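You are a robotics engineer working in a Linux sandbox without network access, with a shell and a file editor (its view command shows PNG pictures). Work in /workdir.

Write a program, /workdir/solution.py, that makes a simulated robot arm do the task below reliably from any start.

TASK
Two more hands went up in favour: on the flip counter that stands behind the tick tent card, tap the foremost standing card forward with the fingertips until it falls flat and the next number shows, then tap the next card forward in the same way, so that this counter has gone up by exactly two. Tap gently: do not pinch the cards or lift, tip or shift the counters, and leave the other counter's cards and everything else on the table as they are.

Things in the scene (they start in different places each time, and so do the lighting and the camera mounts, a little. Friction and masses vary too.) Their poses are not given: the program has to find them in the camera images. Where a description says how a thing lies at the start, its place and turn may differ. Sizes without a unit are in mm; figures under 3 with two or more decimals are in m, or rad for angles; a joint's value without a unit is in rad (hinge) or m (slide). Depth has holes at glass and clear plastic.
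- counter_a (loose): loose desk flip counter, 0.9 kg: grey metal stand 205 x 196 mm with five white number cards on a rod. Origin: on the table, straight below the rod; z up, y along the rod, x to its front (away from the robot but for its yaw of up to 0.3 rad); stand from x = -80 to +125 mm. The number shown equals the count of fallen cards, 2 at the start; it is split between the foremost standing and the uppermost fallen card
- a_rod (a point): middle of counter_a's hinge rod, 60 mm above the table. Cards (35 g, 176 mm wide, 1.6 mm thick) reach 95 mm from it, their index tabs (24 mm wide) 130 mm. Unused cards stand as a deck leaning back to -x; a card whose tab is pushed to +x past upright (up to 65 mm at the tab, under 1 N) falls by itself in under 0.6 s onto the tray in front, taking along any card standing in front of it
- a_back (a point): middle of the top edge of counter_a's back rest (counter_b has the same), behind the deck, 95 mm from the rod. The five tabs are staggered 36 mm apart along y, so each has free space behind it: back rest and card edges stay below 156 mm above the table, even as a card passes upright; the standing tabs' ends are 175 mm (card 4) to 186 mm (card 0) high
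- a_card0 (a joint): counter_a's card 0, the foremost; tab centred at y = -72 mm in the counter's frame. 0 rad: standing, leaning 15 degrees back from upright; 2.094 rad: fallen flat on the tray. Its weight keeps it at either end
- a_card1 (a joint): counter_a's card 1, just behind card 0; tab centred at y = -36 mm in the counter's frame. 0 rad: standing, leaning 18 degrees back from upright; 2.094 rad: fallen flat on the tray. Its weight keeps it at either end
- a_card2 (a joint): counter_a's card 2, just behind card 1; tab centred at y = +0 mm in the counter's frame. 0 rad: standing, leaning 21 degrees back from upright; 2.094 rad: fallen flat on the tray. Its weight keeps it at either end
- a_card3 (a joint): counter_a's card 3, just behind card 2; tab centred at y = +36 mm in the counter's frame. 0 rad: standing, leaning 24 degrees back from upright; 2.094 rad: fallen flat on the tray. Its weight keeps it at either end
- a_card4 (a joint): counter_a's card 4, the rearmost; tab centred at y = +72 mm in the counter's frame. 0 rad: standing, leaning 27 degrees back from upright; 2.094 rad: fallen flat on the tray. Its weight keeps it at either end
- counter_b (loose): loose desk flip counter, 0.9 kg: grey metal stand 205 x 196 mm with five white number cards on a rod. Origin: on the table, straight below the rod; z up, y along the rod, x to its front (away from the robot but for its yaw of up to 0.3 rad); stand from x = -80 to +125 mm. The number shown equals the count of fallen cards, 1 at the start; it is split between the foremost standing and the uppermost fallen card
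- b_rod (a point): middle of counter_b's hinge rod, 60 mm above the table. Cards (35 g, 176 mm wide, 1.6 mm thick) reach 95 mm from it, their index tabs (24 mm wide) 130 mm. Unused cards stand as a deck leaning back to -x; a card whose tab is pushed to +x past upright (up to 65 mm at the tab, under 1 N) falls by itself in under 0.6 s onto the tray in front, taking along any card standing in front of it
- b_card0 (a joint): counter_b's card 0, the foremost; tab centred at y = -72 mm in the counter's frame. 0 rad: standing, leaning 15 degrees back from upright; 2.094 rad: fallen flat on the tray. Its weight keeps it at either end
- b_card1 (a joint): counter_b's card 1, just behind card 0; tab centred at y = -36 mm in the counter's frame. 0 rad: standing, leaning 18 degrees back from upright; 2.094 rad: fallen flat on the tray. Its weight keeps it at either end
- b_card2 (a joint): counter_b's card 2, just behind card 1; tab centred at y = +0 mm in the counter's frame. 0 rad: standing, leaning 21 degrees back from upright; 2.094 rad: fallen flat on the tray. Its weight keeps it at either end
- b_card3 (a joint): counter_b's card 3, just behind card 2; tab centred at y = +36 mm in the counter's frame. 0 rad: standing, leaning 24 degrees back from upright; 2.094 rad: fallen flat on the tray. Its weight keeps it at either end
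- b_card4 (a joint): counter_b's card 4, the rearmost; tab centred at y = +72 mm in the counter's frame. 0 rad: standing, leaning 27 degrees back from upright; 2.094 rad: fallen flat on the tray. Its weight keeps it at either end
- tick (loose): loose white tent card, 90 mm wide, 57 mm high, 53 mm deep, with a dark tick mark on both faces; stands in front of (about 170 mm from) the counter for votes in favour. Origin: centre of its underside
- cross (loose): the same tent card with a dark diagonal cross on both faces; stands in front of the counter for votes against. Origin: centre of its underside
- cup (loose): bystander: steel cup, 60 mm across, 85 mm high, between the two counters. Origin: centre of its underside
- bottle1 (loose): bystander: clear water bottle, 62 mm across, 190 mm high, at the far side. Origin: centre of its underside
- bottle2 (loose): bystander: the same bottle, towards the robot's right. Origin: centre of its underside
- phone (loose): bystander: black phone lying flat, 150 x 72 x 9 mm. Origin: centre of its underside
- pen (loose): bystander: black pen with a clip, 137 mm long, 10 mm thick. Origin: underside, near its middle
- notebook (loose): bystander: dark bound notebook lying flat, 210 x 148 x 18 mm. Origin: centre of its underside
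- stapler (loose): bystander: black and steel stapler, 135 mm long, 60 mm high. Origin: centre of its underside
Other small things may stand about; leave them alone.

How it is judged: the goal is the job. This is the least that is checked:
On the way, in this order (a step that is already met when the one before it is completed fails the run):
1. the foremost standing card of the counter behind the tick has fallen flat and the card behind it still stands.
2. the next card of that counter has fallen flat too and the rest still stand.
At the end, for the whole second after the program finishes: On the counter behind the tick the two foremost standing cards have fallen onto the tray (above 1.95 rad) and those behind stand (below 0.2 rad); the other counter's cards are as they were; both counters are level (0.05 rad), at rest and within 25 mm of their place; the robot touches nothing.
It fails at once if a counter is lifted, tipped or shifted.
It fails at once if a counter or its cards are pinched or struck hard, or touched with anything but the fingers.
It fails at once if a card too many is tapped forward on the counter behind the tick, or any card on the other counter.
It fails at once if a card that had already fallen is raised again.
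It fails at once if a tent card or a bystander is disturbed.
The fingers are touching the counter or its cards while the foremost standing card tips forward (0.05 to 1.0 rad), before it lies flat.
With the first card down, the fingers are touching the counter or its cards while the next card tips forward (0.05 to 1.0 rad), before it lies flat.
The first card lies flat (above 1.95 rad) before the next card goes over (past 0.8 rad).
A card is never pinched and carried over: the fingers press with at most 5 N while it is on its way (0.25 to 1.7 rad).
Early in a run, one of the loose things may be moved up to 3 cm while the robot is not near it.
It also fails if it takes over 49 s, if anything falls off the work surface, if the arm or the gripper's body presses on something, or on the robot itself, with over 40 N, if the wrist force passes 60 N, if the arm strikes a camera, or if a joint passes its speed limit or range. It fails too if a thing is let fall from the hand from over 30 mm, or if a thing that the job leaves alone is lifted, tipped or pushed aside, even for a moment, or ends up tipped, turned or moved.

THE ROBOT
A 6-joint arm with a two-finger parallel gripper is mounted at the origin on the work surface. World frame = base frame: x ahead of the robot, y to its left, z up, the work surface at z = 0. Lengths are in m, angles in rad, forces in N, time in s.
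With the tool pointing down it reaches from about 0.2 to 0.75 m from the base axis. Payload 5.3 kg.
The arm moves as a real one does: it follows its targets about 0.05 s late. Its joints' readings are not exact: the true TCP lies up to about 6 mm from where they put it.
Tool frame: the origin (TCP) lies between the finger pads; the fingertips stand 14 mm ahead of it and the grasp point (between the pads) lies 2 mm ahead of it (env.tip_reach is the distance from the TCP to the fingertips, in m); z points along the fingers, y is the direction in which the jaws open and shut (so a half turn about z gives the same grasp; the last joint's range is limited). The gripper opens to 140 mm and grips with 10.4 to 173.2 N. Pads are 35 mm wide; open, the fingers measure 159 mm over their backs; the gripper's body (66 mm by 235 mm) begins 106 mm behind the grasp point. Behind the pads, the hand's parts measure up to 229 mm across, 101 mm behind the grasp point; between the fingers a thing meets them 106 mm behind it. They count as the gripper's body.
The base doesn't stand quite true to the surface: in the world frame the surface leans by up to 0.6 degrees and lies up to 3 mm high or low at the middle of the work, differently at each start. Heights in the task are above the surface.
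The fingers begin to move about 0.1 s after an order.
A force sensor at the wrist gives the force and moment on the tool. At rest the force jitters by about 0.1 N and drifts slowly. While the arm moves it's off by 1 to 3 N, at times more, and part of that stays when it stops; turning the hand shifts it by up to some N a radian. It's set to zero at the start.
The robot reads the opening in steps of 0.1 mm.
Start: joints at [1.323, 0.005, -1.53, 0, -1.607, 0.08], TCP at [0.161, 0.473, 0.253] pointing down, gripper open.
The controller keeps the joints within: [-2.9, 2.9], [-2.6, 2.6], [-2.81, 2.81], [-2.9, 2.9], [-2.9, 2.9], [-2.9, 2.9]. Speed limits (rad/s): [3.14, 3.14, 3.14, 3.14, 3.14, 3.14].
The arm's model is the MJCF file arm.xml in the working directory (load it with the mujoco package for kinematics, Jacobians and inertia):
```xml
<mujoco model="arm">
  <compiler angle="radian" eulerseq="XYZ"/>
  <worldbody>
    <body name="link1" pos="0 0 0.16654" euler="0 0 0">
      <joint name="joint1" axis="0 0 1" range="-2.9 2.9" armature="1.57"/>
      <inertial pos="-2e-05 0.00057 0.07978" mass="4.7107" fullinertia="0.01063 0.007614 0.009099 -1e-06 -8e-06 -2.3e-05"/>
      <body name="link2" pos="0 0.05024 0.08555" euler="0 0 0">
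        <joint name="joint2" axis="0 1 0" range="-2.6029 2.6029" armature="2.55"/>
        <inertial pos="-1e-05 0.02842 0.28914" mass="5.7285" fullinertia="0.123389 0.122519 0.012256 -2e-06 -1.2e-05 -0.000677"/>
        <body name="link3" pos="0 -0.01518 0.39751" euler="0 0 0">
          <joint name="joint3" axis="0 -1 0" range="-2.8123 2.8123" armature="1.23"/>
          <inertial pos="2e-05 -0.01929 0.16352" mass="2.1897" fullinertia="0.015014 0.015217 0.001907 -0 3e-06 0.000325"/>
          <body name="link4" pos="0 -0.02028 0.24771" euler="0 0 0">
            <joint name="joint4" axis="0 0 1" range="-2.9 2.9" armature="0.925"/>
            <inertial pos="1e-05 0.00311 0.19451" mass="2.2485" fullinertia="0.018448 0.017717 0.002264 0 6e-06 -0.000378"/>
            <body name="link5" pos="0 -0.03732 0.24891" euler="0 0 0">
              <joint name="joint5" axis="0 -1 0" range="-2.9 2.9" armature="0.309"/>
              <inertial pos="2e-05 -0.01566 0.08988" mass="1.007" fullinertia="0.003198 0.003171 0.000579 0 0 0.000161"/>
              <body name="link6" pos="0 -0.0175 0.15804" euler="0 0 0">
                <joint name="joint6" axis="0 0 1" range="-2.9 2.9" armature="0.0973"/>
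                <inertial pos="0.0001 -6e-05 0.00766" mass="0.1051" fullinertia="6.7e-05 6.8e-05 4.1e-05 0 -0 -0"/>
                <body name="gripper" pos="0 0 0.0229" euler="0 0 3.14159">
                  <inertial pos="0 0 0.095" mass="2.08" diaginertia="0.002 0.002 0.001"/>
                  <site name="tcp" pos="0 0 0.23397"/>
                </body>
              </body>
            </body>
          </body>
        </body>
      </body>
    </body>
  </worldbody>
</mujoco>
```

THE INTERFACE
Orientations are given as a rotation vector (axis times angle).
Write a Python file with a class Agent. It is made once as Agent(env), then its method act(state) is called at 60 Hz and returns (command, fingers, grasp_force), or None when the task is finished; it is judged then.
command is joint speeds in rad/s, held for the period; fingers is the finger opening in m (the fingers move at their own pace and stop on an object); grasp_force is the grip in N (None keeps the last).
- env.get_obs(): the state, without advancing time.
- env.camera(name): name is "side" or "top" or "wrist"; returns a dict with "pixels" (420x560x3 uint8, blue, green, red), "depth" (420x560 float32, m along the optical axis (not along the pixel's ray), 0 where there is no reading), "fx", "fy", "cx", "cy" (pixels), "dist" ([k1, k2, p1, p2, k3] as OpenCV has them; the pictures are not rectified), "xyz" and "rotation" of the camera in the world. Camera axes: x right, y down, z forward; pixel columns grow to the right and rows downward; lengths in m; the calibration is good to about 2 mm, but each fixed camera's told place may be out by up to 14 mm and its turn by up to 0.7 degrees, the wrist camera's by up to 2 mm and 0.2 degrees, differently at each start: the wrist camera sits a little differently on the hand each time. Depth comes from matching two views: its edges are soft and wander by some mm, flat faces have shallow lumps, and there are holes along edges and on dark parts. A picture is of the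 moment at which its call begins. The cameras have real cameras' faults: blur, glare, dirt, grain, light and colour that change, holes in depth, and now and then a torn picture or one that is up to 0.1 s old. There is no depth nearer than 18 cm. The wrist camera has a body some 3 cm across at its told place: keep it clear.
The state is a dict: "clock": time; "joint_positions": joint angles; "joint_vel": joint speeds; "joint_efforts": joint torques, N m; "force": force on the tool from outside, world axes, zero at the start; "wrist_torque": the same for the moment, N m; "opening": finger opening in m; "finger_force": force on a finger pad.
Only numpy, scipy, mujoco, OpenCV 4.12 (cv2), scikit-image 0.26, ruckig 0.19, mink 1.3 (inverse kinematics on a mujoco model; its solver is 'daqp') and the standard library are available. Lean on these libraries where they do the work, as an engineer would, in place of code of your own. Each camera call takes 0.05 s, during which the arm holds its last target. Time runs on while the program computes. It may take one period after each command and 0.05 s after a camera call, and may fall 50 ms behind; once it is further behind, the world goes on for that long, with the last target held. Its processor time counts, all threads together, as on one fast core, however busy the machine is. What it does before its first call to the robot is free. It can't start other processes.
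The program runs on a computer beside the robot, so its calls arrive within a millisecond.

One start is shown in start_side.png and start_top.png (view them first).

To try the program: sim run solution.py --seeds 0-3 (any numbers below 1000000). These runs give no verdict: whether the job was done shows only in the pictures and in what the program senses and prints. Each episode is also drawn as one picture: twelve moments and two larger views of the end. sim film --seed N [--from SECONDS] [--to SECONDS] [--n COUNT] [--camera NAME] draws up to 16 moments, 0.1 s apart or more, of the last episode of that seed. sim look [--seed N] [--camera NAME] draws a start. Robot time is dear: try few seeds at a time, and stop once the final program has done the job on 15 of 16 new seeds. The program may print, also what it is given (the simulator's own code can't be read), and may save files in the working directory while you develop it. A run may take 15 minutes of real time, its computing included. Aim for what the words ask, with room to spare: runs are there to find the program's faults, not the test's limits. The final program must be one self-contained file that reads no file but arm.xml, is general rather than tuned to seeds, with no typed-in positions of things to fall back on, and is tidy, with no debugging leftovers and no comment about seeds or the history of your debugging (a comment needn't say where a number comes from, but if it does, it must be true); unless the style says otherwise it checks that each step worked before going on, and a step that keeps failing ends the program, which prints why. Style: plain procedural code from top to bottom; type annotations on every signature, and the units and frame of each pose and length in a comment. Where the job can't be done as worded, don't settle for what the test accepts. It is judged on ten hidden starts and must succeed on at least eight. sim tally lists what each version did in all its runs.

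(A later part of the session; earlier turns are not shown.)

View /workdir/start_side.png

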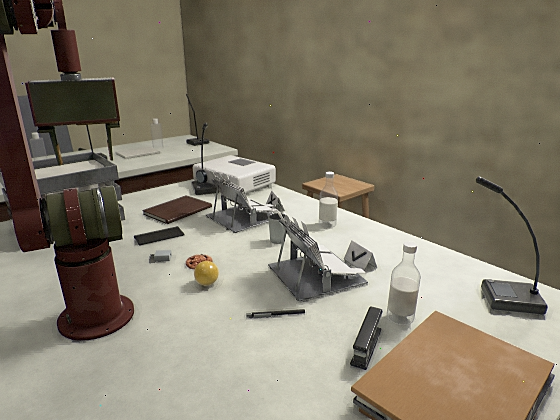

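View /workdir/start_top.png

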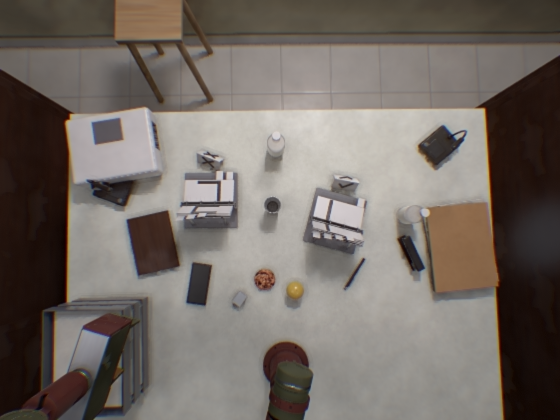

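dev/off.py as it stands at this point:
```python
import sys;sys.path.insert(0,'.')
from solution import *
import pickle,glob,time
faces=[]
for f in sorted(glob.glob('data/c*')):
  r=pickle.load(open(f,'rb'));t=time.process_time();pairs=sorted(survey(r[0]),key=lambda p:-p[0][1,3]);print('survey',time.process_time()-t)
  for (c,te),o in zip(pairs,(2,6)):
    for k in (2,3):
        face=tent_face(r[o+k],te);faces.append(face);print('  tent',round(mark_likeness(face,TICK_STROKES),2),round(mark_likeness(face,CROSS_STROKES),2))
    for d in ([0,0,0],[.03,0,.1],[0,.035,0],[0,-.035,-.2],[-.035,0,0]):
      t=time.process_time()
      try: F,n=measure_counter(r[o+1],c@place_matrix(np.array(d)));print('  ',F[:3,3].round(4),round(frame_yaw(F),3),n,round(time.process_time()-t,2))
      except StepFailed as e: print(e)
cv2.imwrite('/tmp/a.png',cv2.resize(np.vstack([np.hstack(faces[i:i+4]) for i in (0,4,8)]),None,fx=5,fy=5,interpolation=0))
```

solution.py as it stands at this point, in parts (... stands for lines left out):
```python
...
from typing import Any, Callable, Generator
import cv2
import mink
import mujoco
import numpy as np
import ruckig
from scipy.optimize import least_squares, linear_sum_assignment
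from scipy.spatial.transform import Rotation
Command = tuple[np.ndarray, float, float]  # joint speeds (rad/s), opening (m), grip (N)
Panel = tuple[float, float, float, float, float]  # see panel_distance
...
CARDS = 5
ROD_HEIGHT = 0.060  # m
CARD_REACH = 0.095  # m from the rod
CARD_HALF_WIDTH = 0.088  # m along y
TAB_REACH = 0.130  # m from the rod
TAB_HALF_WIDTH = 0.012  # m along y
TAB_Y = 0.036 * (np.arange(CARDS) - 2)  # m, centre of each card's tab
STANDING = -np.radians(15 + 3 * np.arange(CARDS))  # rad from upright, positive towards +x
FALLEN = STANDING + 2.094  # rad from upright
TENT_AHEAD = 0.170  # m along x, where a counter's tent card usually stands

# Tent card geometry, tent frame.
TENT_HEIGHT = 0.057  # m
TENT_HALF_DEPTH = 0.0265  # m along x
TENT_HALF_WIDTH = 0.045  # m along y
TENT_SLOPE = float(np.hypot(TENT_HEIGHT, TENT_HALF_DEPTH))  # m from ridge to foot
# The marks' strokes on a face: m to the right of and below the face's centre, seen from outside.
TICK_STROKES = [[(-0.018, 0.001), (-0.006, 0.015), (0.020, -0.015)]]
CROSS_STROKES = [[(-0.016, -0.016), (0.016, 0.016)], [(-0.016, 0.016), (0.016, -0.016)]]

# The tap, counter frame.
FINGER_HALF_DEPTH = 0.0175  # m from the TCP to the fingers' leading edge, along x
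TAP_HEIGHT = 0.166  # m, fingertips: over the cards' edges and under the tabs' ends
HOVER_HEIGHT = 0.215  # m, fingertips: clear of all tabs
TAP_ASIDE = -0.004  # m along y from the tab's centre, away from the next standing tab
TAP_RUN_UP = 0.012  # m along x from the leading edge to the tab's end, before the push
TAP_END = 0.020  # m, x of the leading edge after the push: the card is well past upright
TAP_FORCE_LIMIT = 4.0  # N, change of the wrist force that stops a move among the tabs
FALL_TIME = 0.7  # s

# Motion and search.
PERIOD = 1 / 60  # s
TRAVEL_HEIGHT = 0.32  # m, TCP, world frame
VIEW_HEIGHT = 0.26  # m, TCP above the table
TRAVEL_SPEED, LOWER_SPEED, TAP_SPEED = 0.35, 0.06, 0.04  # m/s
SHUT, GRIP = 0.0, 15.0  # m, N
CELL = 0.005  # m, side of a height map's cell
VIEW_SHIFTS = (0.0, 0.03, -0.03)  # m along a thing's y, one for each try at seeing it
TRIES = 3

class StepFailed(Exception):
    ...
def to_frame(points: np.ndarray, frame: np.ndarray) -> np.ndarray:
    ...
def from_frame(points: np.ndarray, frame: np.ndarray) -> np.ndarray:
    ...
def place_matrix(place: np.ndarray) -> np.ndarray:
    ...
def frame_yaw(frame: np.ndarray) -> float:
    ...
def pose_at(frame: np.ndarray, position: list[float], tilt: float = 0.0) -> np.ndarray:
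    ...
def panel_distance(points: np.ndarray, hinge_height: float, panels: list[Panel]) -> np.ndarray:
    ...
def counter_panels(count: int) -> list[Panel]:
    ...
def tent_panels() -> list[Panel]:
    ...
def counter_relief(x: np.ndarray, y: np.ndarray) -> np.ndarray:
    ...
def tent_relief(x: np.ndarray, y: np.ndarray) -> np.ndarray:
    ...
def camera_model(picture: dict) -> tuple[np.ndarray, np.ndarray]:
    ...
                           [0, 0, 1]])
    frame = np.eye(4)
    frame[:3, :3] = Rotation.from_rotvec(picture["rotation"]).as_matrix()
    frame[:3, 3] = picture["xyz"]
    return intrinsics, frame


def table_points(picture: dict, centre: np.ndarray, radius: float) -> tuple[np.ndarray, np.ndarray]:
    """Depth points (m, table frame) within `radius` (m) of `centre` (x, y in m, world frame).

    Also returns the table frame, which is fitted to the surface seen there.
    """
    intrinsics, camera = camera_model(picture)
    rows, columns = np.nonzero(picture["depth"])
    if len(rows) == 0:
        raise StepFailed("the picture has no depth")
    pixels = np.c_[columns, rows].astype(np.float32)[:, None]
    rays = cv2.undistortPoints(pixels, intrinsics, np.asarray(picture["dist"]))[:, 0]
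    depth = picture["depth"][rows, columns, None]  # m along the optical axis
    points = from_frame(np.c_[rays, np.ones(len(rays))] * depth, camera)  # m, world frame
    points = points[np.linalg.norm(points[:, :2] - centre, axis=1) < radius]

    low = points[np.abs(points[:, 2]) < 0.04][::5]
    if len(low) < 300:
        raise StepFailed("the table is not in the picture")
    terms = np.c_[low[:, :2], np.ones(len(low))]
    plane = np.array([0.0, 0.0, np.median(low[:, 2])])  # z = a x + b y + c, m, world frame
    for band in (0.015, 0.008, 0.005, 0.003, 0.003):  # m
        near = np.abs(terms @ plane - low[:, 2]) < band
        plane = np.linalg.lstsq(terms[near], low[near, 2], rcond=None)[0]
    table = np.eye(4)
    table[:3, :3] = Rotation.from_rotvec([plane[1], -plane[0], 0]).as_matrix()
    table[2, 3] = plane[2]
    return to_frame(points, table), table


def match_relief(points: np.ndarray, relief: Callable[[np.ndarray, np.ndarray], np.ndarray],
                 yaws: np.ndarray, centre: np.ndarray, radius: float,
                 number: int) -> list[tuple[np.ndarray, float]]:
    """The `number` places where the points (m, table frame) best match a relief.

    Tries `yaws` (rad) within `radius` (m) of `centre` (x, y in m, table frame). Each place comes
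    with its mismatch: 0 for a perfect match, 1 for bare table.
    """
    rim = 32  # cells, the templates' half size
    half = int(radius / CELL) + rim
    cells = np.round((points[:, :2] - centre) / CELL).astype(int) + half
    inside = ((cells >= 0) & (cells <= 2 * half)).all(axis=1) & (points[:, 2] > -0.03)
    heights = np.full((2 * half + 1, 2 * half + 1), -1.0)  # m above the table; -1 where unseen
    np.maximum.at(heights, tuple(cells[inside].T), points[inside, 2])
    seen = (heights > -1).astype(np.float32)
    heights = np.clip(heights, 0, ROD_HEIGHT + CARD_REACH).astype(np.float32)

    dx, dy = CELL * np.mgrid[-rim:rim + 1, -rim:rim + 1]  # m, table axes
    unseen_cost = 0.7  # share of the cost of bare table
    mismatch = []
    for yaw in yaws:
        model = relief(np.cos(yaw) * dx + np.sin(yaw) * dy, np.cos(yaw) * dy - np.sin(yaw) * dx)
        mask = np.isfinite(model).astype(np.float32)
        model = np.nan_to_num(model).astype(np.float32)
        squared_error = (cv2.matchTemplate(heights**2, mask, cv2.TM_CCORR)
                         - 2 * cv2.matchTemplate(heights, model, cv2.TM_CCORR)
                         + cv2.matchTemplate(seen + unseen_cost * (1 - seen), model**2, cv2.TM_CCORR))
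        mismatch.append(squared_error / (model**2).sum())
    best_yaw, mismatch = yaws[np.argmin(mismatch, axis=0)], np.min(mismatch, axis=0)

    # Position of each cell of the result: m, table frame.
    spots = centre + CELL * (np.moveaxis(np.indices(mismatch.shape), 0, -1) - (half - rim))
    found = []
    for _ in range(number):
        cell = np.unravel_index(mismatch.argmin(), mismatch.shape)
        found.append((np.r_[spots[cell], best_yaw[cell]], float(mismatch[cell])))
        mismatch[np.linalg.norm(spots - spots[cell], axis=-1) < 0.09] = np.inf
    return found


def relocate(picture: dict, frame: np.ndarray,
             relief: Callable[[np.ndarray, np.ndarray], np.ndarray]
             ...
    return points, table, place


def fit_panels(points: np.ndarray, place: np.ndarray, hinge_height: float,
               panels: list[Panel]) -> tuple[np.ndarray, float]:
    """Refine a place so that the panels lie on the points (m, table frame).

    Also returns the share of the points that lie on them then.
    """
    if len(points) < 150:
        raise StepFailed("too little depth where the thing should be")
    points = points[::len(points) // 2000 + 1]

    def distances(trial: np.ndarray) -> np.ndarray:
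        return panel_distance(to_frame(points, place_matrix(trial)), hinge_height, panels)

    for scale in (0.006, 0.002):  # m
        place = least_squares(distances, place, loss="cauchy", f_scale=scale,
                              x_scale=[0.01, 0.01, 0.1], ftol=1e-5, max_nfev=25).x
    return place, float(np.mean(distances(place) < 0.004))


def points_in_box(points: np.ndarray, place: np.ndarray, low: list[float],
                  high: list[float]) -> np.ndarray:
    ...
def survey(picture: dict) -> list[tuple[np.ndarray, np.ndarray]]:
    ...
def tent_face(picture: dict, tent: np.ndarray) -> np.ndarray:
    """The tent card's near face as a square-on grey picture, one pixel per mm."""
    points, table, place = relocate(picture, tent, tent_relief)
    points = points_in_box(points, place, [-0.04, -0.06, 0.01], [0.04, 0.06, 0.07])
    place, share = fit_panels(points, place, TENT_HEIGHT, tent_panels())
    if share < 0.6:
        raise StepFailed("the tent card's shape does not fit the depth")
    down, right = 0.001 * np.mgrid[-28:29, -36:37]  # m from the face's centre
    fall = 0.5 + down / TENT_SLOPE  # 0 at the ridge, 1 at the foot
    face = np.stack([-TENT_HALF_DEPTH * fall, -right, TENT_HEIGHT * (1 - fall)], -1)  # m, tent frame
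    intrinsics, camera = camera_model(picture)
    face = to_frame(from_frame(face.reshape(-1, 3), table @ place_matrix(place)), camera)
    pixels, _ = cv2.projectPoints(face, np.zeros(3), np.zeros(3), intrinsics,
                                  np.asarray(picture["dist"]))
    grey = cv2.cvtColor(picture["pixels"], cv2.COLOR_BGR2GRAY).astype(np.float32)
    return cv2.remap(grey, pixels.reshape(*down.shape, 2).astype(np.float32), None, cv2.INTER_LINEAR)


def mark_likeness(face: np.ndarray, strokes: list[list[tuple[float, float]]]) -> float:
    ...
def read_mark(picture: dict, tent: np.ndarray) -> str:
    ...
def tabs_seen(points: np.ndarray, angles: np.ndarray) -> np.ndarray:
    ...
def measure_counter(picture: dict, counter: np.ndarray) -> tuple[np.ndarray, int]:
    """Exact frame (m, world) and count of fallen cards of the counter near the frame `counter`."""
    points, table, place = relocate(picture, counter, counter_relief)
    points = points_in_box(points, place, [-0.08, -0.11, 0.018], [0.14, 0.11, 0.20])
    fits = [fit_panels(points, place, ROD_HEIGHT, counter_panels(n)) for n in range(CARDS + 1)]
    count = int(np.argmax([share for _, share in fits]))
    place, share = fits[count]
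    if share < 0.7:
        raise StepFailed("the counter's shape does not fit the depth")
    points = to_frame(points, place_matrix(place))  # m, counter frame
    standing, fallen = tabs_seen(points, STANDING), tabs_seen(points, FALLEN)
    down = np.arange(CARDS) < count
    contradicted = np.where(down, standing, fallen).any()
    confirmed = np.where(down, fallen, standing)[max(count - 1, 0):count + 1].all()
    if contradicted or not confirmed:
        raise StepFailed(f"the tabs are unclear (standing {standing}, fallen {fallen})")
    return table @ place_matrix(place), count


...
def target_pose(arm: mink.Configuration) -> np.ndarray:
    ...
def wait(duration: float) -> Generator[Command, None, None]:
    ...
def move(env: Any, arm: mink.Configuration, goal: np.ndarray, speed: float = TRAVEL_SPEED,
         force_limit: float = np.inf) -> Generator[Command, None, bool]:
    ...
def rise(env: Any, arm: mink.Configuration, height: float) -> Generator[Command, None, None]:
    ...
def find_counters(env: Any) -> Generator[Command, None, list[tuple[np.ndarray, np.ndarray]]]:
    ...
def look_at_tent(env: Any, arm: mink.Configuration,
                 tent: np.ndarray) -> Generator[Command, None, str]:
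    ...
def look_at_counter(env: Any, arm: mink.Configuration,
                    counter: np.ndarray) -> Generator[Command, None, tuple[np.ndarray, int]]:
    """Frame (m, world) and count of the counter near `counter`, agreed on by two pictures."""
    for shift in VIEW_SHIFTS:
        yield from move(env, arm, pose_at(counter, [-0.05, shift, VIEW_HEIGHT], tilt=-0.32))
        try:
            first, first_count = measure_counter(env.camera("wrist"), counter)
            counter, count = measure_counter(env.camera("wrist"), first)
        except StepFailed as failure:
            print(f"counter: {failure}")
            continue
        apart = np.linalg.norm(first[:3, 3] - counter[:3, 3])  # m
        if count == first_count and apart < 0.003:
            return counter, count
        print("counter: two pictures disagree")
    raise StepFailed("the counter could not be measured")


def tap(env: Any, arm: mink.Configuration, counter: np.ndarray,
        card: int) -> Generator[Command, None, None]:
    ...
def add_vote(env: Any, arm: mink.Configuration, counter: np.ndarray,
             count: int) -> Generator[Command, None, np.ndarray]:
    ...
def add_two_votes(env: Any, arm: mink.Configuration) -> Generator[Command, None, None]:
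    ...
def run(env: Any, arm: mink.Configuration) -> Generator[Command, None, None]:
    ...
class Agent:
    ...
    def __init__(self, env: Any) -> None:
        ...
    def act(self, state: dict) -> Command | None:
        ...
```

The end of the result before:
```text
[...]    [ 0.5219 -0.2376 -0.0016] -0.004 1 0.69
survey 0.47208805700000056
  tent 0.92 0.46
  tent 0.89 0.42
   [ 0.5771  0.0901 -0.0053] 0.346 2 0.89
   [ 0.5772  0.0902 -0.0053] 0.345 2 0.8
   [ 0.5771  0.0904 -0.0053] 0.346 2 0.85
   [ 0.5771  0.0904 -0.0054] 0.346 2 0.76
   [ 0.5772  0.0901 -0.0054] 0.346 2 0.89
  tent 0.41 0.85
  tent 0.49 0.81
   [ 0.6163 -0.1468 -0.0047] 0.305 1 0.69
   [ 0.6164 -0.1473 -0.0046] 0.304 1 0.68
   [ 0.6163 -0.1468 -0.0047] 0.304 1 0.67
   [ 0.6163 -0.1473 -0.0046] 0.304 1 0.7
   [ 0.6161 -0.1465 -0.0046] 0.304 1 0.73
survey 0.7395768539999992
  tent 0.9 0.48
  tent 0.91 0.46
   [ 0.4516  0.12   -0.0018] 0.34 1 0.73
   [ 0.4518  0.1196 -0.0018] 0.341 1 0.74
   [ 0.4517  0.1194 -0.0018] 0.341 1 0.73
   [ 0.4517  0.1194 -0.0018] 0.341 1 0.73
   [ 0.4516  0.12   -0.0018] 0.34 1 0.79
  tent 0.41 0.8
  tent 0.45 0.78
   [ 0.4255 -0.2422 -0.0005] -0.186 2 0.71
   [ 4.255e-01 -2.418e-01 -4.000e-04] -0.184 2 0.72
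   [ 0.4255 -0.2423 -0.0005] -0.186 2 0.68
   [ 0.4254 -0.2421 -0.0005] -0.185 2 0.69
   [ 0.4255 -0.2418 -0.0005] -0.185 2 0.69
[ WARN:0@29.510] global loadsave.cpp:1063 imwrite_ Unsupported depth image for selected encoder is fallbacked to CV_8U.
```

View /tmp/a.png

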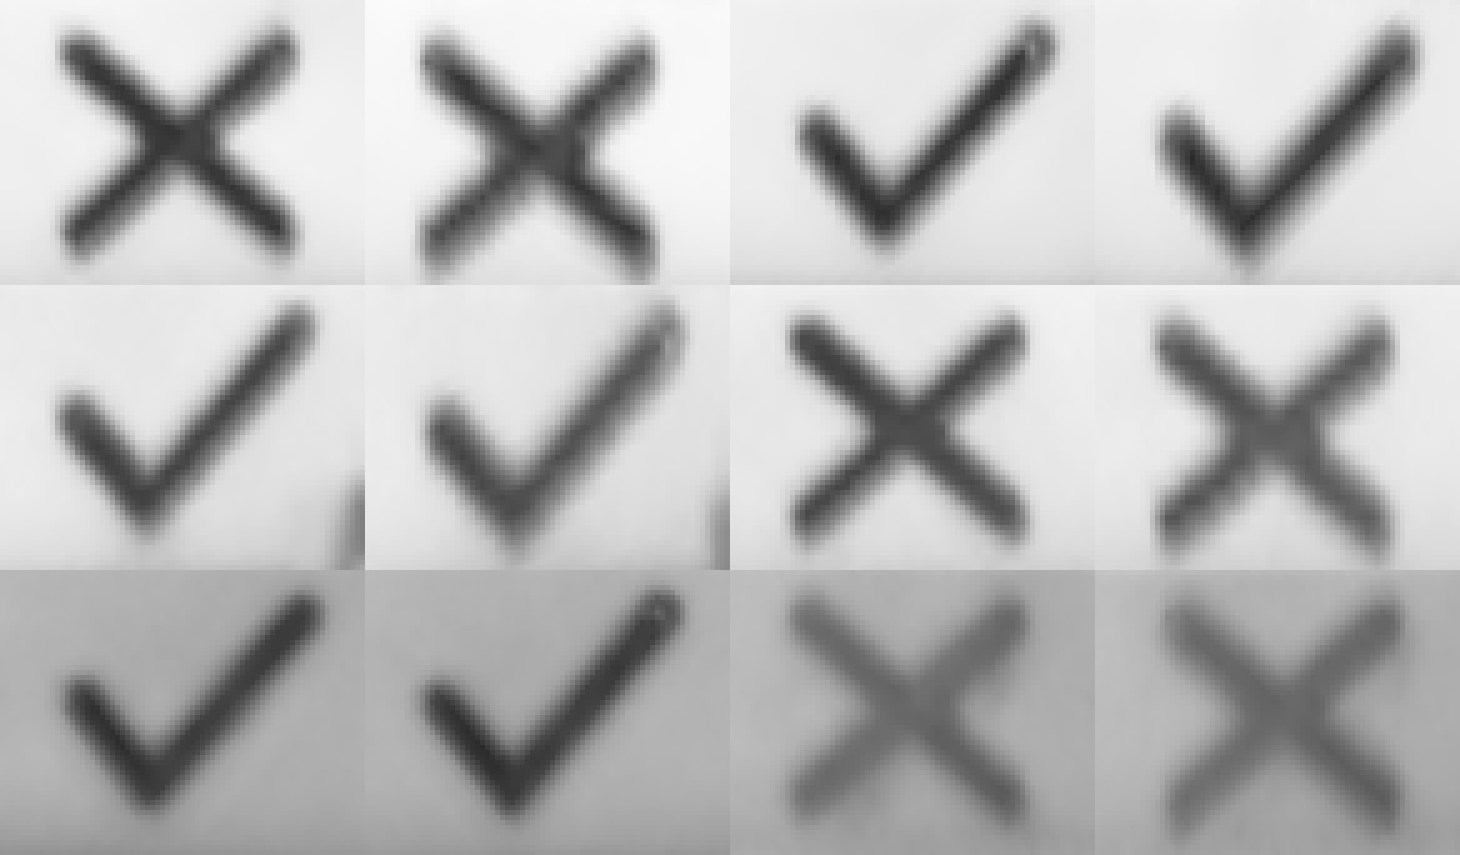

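```bash
cd /workdir; python - <<'E'
s=open('solution.py').read()
s=s.replace("[[(-0.018, 0.001), (-0.006, 0.015), (0.020, -0.015)]]","[[(-0.021, -0.002), (-0.007, 0.018), (0.023, -0.019)]]")
s=s.replace("[[(-0.016, -0.016), (0.016, 0.016)], [(-0.016, 0.016), (0.016, -0.016)]]","[[(-0.021, -0.018), (0.021, 0.018)], [(-0.021, 0.018), (0.021, -0.018)]]")
s=s.replace("// 2000 + 1","// 1500 + 1")
open('solution.py','w').write(s)
E
cat > dev/tail.py <<'E'

import pickle as _pk, time as _t
_A=Agent
class _Env:
    def __init__(s,e): s.e=e;s.pics=[];s.tip_reach=e.tip_reach
    def get_obs(s): return s.e.get_obs()
    def camera(s,n):
        c=s.e.camera(n);s.pics.append((n,s.e.get_obs()['clock'],c));return c
_move=move
def move(env,arm,goal,speed=TRAVEL_SPEED,force_limit=np.inf):
    f0=np.array(env.get_obs()['force']);F=[];g=_move(env,arm,goal,speed,force_limit);t0=env.get_obs()['clock']
    while True:
        try: c=next(g)
        except StopIteration as e:
            if force_limit<99:
                F=np.array(F);print(f'   guarded t={t0:.1f}-{env.get_obs()["clock"]:.1f} max dF {np.linalg.norm(F,axis=1).max():.2f} pad {pad:.2f}')
            return e.value
        o=env.get_obs();F.append(o['force']-f0);pad=o['finger_force'];yield c
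_ml=mark_likeness
def mark_likeness(f,s):
    v=_ml(f,s);print(f'   like {v:.2f}',end='' if len(s)==1 else '\n');return v
class Agent(_A):
    def __init__(s,env): s.env=_Env(env);super().__init__(s.env)
    def act(s,st):
        c=super().act(st)
        if c is None:
            n=f'/workdir/data/r_{int(_t.time()*1000)}.pkl';_pk.dump(s.env.pics,open(n,'wb'));print(n)
        return c
E
cat solution.py dev/tail.py > dev/logged.py; sim run dev/logged.py --seeds 6-7
python -c "
from solution import *
import pickle,glob
for f in glob.glob('data/c*'):
  P,_=table_points(pickle.load(open(f,'rb'))[0],np.array([.5,0]),1.);k=(P[:,0]>.4)&(P[:,2]>.22)
  for s in (1,-1):
    Q=P[k&(s*P[:,1]>0)];print(Q.min(0).round(3),Q.max(0).round(3)) if len(Q) else 0
"
```

```text
seed 6: ran (11.78 s, 1.97 s of it while the program computed)
  peaks (forces smoothed over 0.04 s; joint_speed as a share of its limit): {'wrist_N': 3.49, 'joint_speed': 0.4}
  printed:
       like 0.96   like 0.40
       like 0.30   like 0.94
    counter: the counter's shape does not fit the depth
    counter: the counter's shape does not fit the depth
    counter: the counter's shape does not fit the depth
    stopped: the counter could not be measured
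    /workdir/data/r_1799217184965.pkl
seed 7: ran (27.33 s, 2.93 s of it while the program computed)
  peaks (forces smoothed over 0.04 s; joint_speed as a share of its limit): {'wrist_N': 2.75, 'joint_speed': 0.32}
  printed:
       like 0.35   like 0.92
       like 0.93   like 0.41
    the counter behind the tick is at [ 0.441 -0.27 ] m and shows 2
       guarded t=9.1-10.7 max dF 2.02 pad 0.00
       guarded t=10.7-13.4 max dF 1.78 pad 0.00
    card 2 lies flat; the counter shows 3
       guarded t=17.9-19.5 max dF 1.74 pad 0.00
       guarded t=19.5-22.4 max dF 1.93 pad 0.00
    card 3 lies flat; the counter shows 4
    done: the counter went from 2 to 4
    /workdir/data/r_1799217224699.pkl
seed 6 drawn, picture: /workdir/pics/film_6_6.png
seed 7 drawn, picture: /workdir/pics/film_6_7.png
2 run
[0.617 0.505 0.248] [0.638 0.57  0.307]
[ 0.722 -0.54   0.253] [ 0.748 -0.501  0.299]
[0.632 0.512 0.242] [0.658 0.575 0.3  ]
[ 0.734 -0.567  0.223] [ 0.783 -0.503  0.298]
[0.595 0.503 0.225] [0.628 0.584 0.302]
[ 0.708 -0.569  0.234] [ 0.753 -0.503  0.303]
```

View /workdir/pics/film_6_7.png

```bash
cd /workdir; cat > dev/dbg.py <<'E'
import sys;sys.path.insert(0,'.')
import solution as S
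from solution import *
import pickle
r=pickle.load(open(sys.argv[1],'rb'));pairs=survey(r[0][2]);ims=[]
for p in pairs: print([(f[:2,3].round(3),round(frame_yaw(f),2)) for f in p])
for n,t,c in r[3:]:
    cf=min((p[0] for p in pairs),key=lambda f:np.linalg.norm(f[:2,3]-c['xyz'][:2]))
    P,T,pl=relocate(c,cf,counter_relief);Q=points_in_box(P,pl,[-0.08, -0.11, 0.018], [0.14, 0.11, 0.20])
    fits=[fit_panels(Q,pl,ROD_HEIGHT,counter_panels(n)) for n in range(6)];print(round(t,1),pl.round(3),len(Q),[round(s,2) for _,s in fits],T[2].round(4))
    n=np.argmax([s for _,s in fits]);L=to_frame(P,place_matrix(fits[n][0]));L=L[(abs(L[:,1])<.11)&(L[:,0]>-.1)&(L[:,0]<.14)]
    im=np.full((420,500,3),255,'u1')
    for x,y,z in L: cv2.circle(im,(int((x+.1)*2000),int(410-z*2000)),0,(0,0,0))
    for a in np.r_[FALLEN[:n],STANDING[n:]]: cv2.line(im,(200,290),(int(200+260*np.sin(a)),int(290-260*np.cos(a))),(0,0,255))
    d=cv2.applyColorMap(np.clip((c['depth']-.2)/.3*255,0,255).astype('u1'),cv2.COLORMAP_TURBO);d[c['depth']==0]=0
    ims.append(np.hstack([c['pixels'],d,im]))
cv2.imwrite('/tmp/a.png',np.vstack(ims[:4]))
E
python dev/dbg.py data/r_1799217224699.pkl;python dev/dbg.py data/r_1799217184965.pkl
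```

View /tmp/a.png

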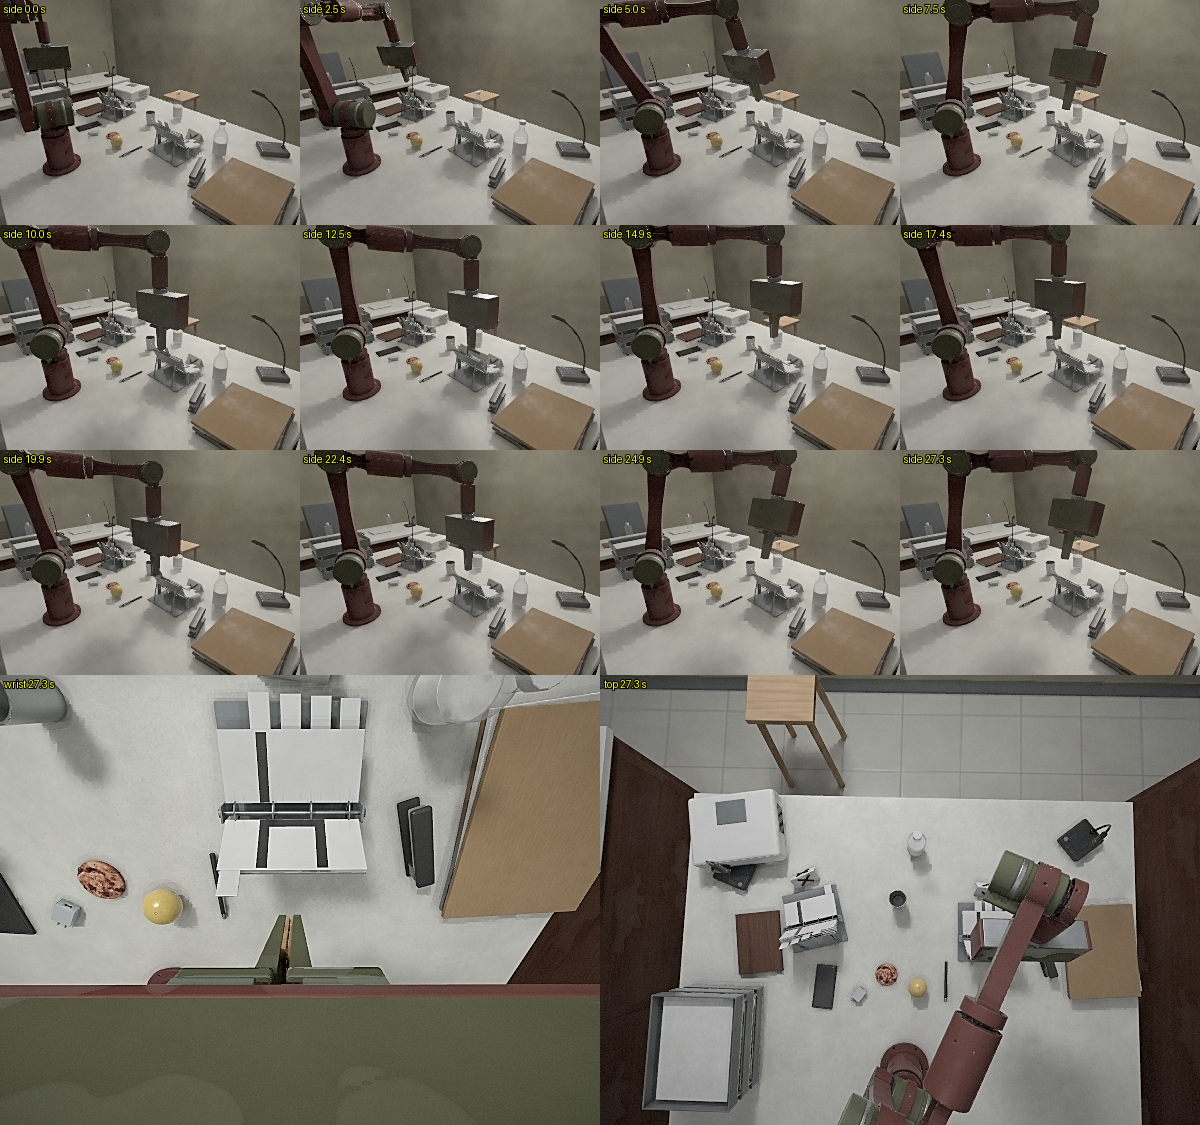

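```text
[(array([ 0.445, -0.28 ]), -0.0), (array([ 0.615, -0.28 ]), -0.06)]
[(array([0.475, 0.325]), 0.32), (array([0.64 , 0.365]), 0.42)]
7.4 [ 0.435 -0.27   0.06 ] 18916 [0.43, 0.79, 0.95, 0.91, 0.79, 0.53] [-0.0055  0.0118  0.9999  0.0015]
7.7 [ 0.435 -0.27   0.06 ] 18991 [0.42, 0.78, 0.94, 0.9, 0.79, 0.53] [-0.006   0.0119  0.9999  0.0018]
16.1 [ 0.43 -0.27  0.06] 19383 [0.39, 0.54, 0.77, 0.94, 0.91, 0.56] [-0.0058  0.0118  0.9999  0.0017]
16.5 [ 0.43 -0.27  0.06] 19496 [0.39, 0.53, 0.75, 0.93, 0.9, 0.56] [-0.0055  0.0118  0.9999  0.0015]
25.1 [ 0.435 -0.27   0.06 ] 19630 [0.36, 0.42, 0.51, 0.71, 0.93, 0.59] [-0.0059  0.0119  0.9999  0.0017]
25.5 [ 0.43 -0.27  0.06] 19743 [0.36, 0.42, 0.51, 0.72, 0.93, 0.59] [-0.0056  0.0117  0.9999  0.0016]
[(array([ 0.615, -0.24 ]), 0.08), (array([ 0.795, -0.03 ]), 0.3)]
[(array([0.455, 0.315]), 0.4), (array([0.73 , 0.215]), 0.06)]
7.2 [0.45 0.32 0.46] 17578 [0.44, 0.47, 0.42, 0.3, 0.19, 0.37] [-0.02    0.0377  0.9991  0.008 ]
8.4 [0.45 0.32 0.46] 17631 [0.44, 0.45, 0.42, 0.3, 0.18, 0.37] [-0.0196  0.037   0.9991  0.008 ]
9.8 [0.45 0.32 0.46] 17669 [0.44, 0.46, 0.42, 0.3, 0.18, 0.36] [-0.0199  0.0384  0.9991  0.0076]
```

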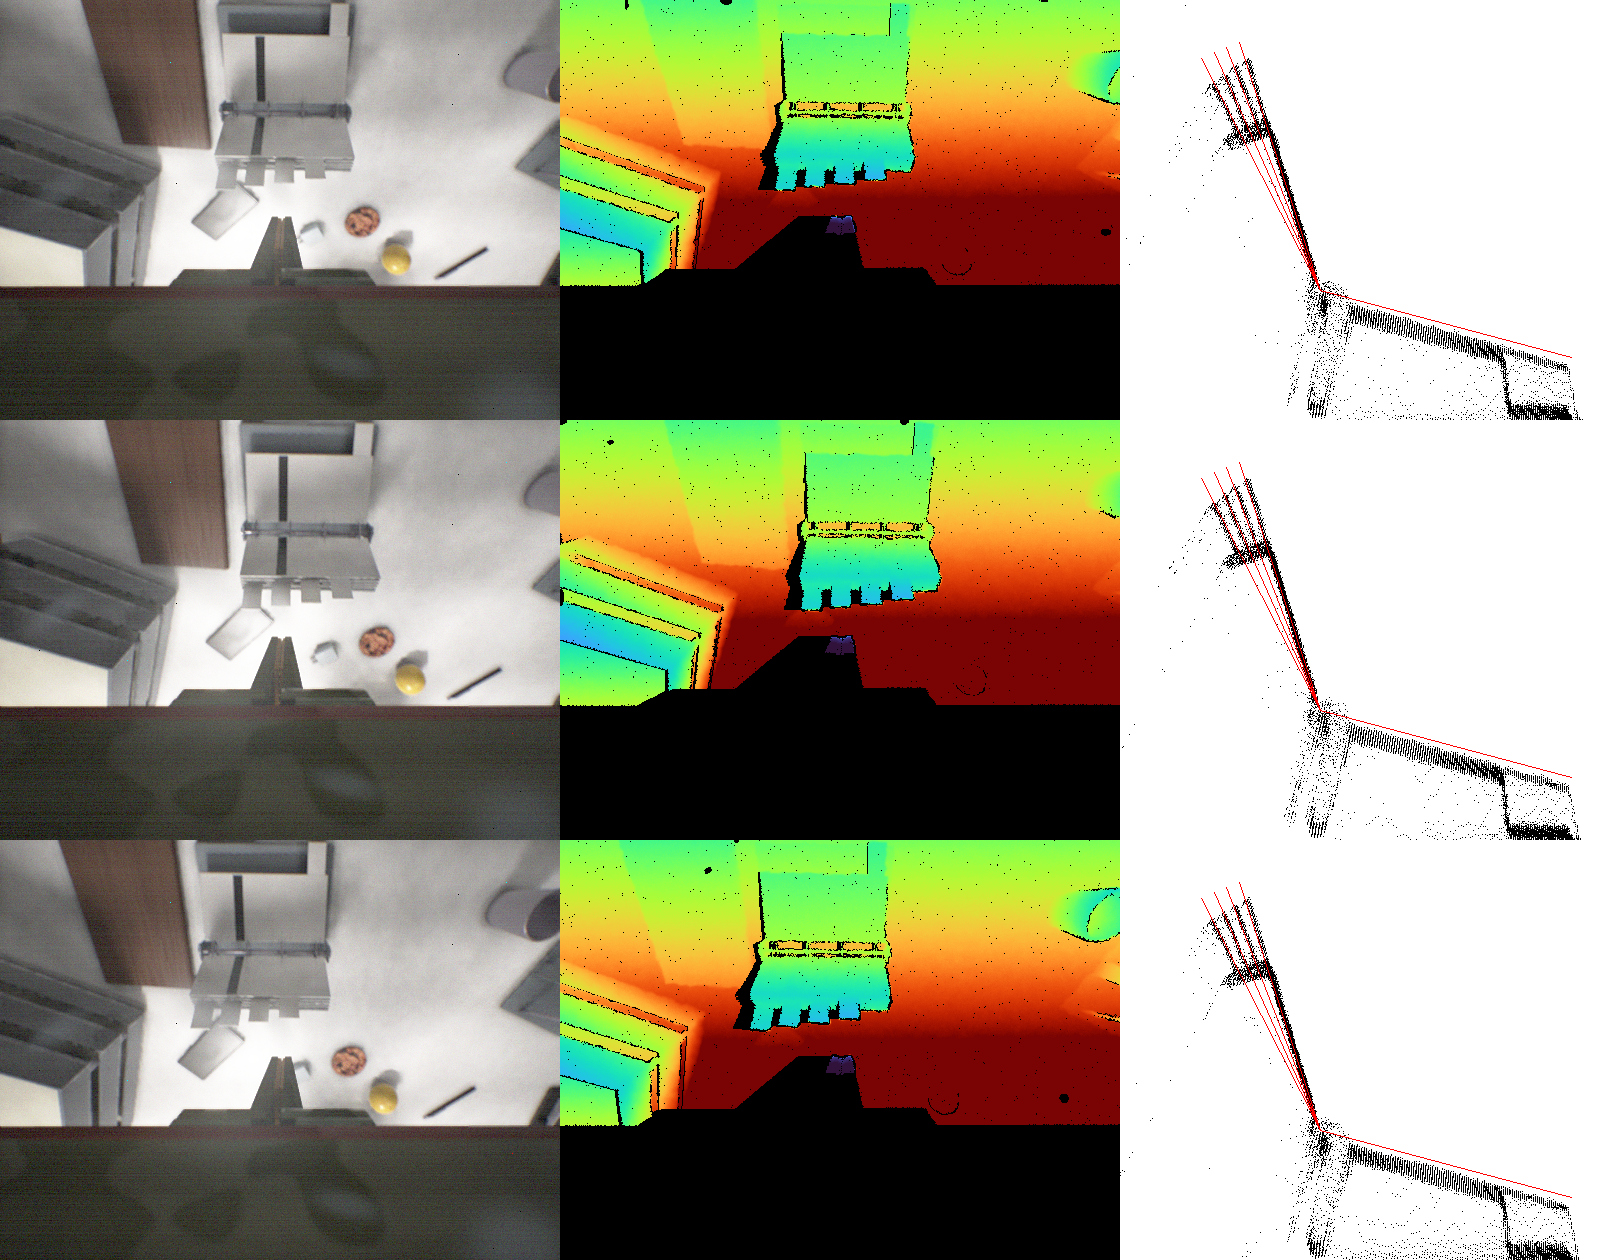

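```bash
cd /workdir; python - <<'E'
s=open('solution.py').read()
a=s.index("    low = points[np.abs(points[:, 2]) < 0.04][::5]");b=s.index("def match_relief")
s=s[:a].rstrip()+'''
    table = fit_table(points)
    return to_frame(points, table), table


'''+s[b:]
s=s.replace('''def table_points(''','''def fit_table(points: np.ndarray) -> np.ndarray:
    """The table frame (m, world), from points (m, world frame) that include flat clutter."""
    low = points[np.abs(points[:, 2]) < 0.04]
    if len(low) < 1500:
        raise StepFailed("the table is not in the picture")
    low = low[::len(low) // 4000 + 1]
    terms, z = np.c_[low[:, :2], np.ones(len(low))], low[:, 2]
    # Planes z = a x + b y + c (m) through random triples: the table has many points, none below.
    triples = np.random.default_rng(0).integers(len(low), size=(300, 3))
    planes = (np.linalg.pinv(terms[triples]) @ z[triples, None])[..., 0]
    above = z - planes @ terms.T  # m
    plane = planes[np.argmax((np.abs(above) < 0.003).sum(axis=1) - (above < -0.006).sum(axis=1))]
    for _ in range(3):
        near = np.abs(terms @ plane - z) < 0.003
        plane = np.linalg.lstsq(terms[near], z[near], rcond=None)[0]
    table = np.eye(4)
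    table[:3, :3] = Rotation.from_rotvec([plane[1], -plane[0], 0]).as_matrix()
    table[2, 3] = plane[2]
    return table


def table_points(''')
s=s.replace("Also returns the share of the points that lie on them then.","Also returns how closely the points then lie on them, from 0 to 1.")
s=s.replace("float(np.mean(distances(place) < 0.004))","float(np.mean(np.exp(-(distances(place) / 0.004)**2)))")
s=s.replace("place, share = ","place, closeness = ").replace("if share < 0.6:","if closeness < 0.5:").replace("if share < 0.7:","if closeness < 0.6:").replace("[share for _, share in fits]","[closeness for _, closeness in fits]")
s=s.replace("VIEW_HEIGHT = 0.26","VIEW_HEIGHT = 0.27").replace("[-0.05, shift, VIEW_HEIGHT], tilt=-0.32","[-0.04, shift, VIEW_HEIGHT], tilt=-0.30")
open('solution.py','w').write(s)
E
python dev/dbg.py data/r_1799217224699.pkl;python dev/dbg.py data/r_1799217184965.pkl; python dev/off.py 2>&1 | grep -v '^   \['; cat solution.py dev/tail.py > dev/logged.py
```

```text
[(array([ 0.445, -0.28 ]), -0.0), (array([ 0.615, -0.28 ]), -0.06)]
[(array([0.475, 0.325]), 0.32), (array([0.64 , 0.365]), 0.42)]
7.4 [ 0.435 -0.27   0.06 ] 18916 [0.4, 0.68, 0.89, 0.84, 0.73, 0.51] [-0.0055  0.0117  0.9999  0.0015]
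7.7 [ 0.435 -0.27   0.06 ] 18992 [0.39, 0.67, 0.89, 0.84, 0.73, 0.5] [-0.006   0.0118  0.9999  0.0017]
16.1 [ 0.43 -0.27  0.06] 19384 [0.38, 0.5, 0.66, 0.88, 0.83, 0.53] [-0.0059  0.0117  0.9999  0.0016]
16.5 [ 0.43 -0.27  0.06] 19496 [0.38, 0.49, 0.66, 0.88, 0.83, 0.53] [-0.0053  0.0117  0.9999  0.0014]
25.1 [ 0.435 -0.27   0.06 ] 19631 [0.34, 0.4, 0.47, 0.63, 0.87, 0.55] [-0.0059  0.0119  0.9999  0.0017]
25.5 [ 0.43 -0.27  0.06] 19745 [0.35, 0.41, 0.49, 0.64, 0.88, 0.55] [-0.0055  0.0119  0.9999  0.0015]
[(array([ 0.615, -0.24 ]), 0.08), (array([ 0.795, -0.03 ]), 0.3)]
[(array([0.455, 0.315]), 0.4), (array([0.73 , 0.215]), 0.06)]
7.2 [0.45  0.315 0.46 ] 17808 [0.41, 0.89, 0.82, 0.69, 0.58, 0.48] [-0.0171 -0.0035  0.9998  0.0117]
8.4 [0.45  0.315 0.46 ] 17879 [0.37, 0.88, 0.81, 0.69, 0.57, 0.47] [-0.0166 -0.0038  0.9999  0.0117]
9.8 [0.45  0.315 0.46 ] 17885 [0.41, 0.89, 0.82, 0.69, 0.58, 0.48] [-0.017  -0.0032  0.9999  0.0116]
[ WARN:0@43.778] global loadsave.cpp:1063 imwrite_ Unsupported depth image for selected encoder is fallbacked to CV_8U.
survey 1.694263005
  tent 0.37 0.96
  tent 0.43 0.93
  tent 0.97 0.38
  tent 0.96 0.38
survey 2.5094888360000027
  tent 0.97 0.39
  tent 0.94 0.35
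  tent 0.35 0.96
  tent 0.39 0.92
survey 1.3373816639999987
  tent 0.97 0.4
  tent 0.97 0.39
  tent 0.31 0.9
  tent 0.33 0.89
```

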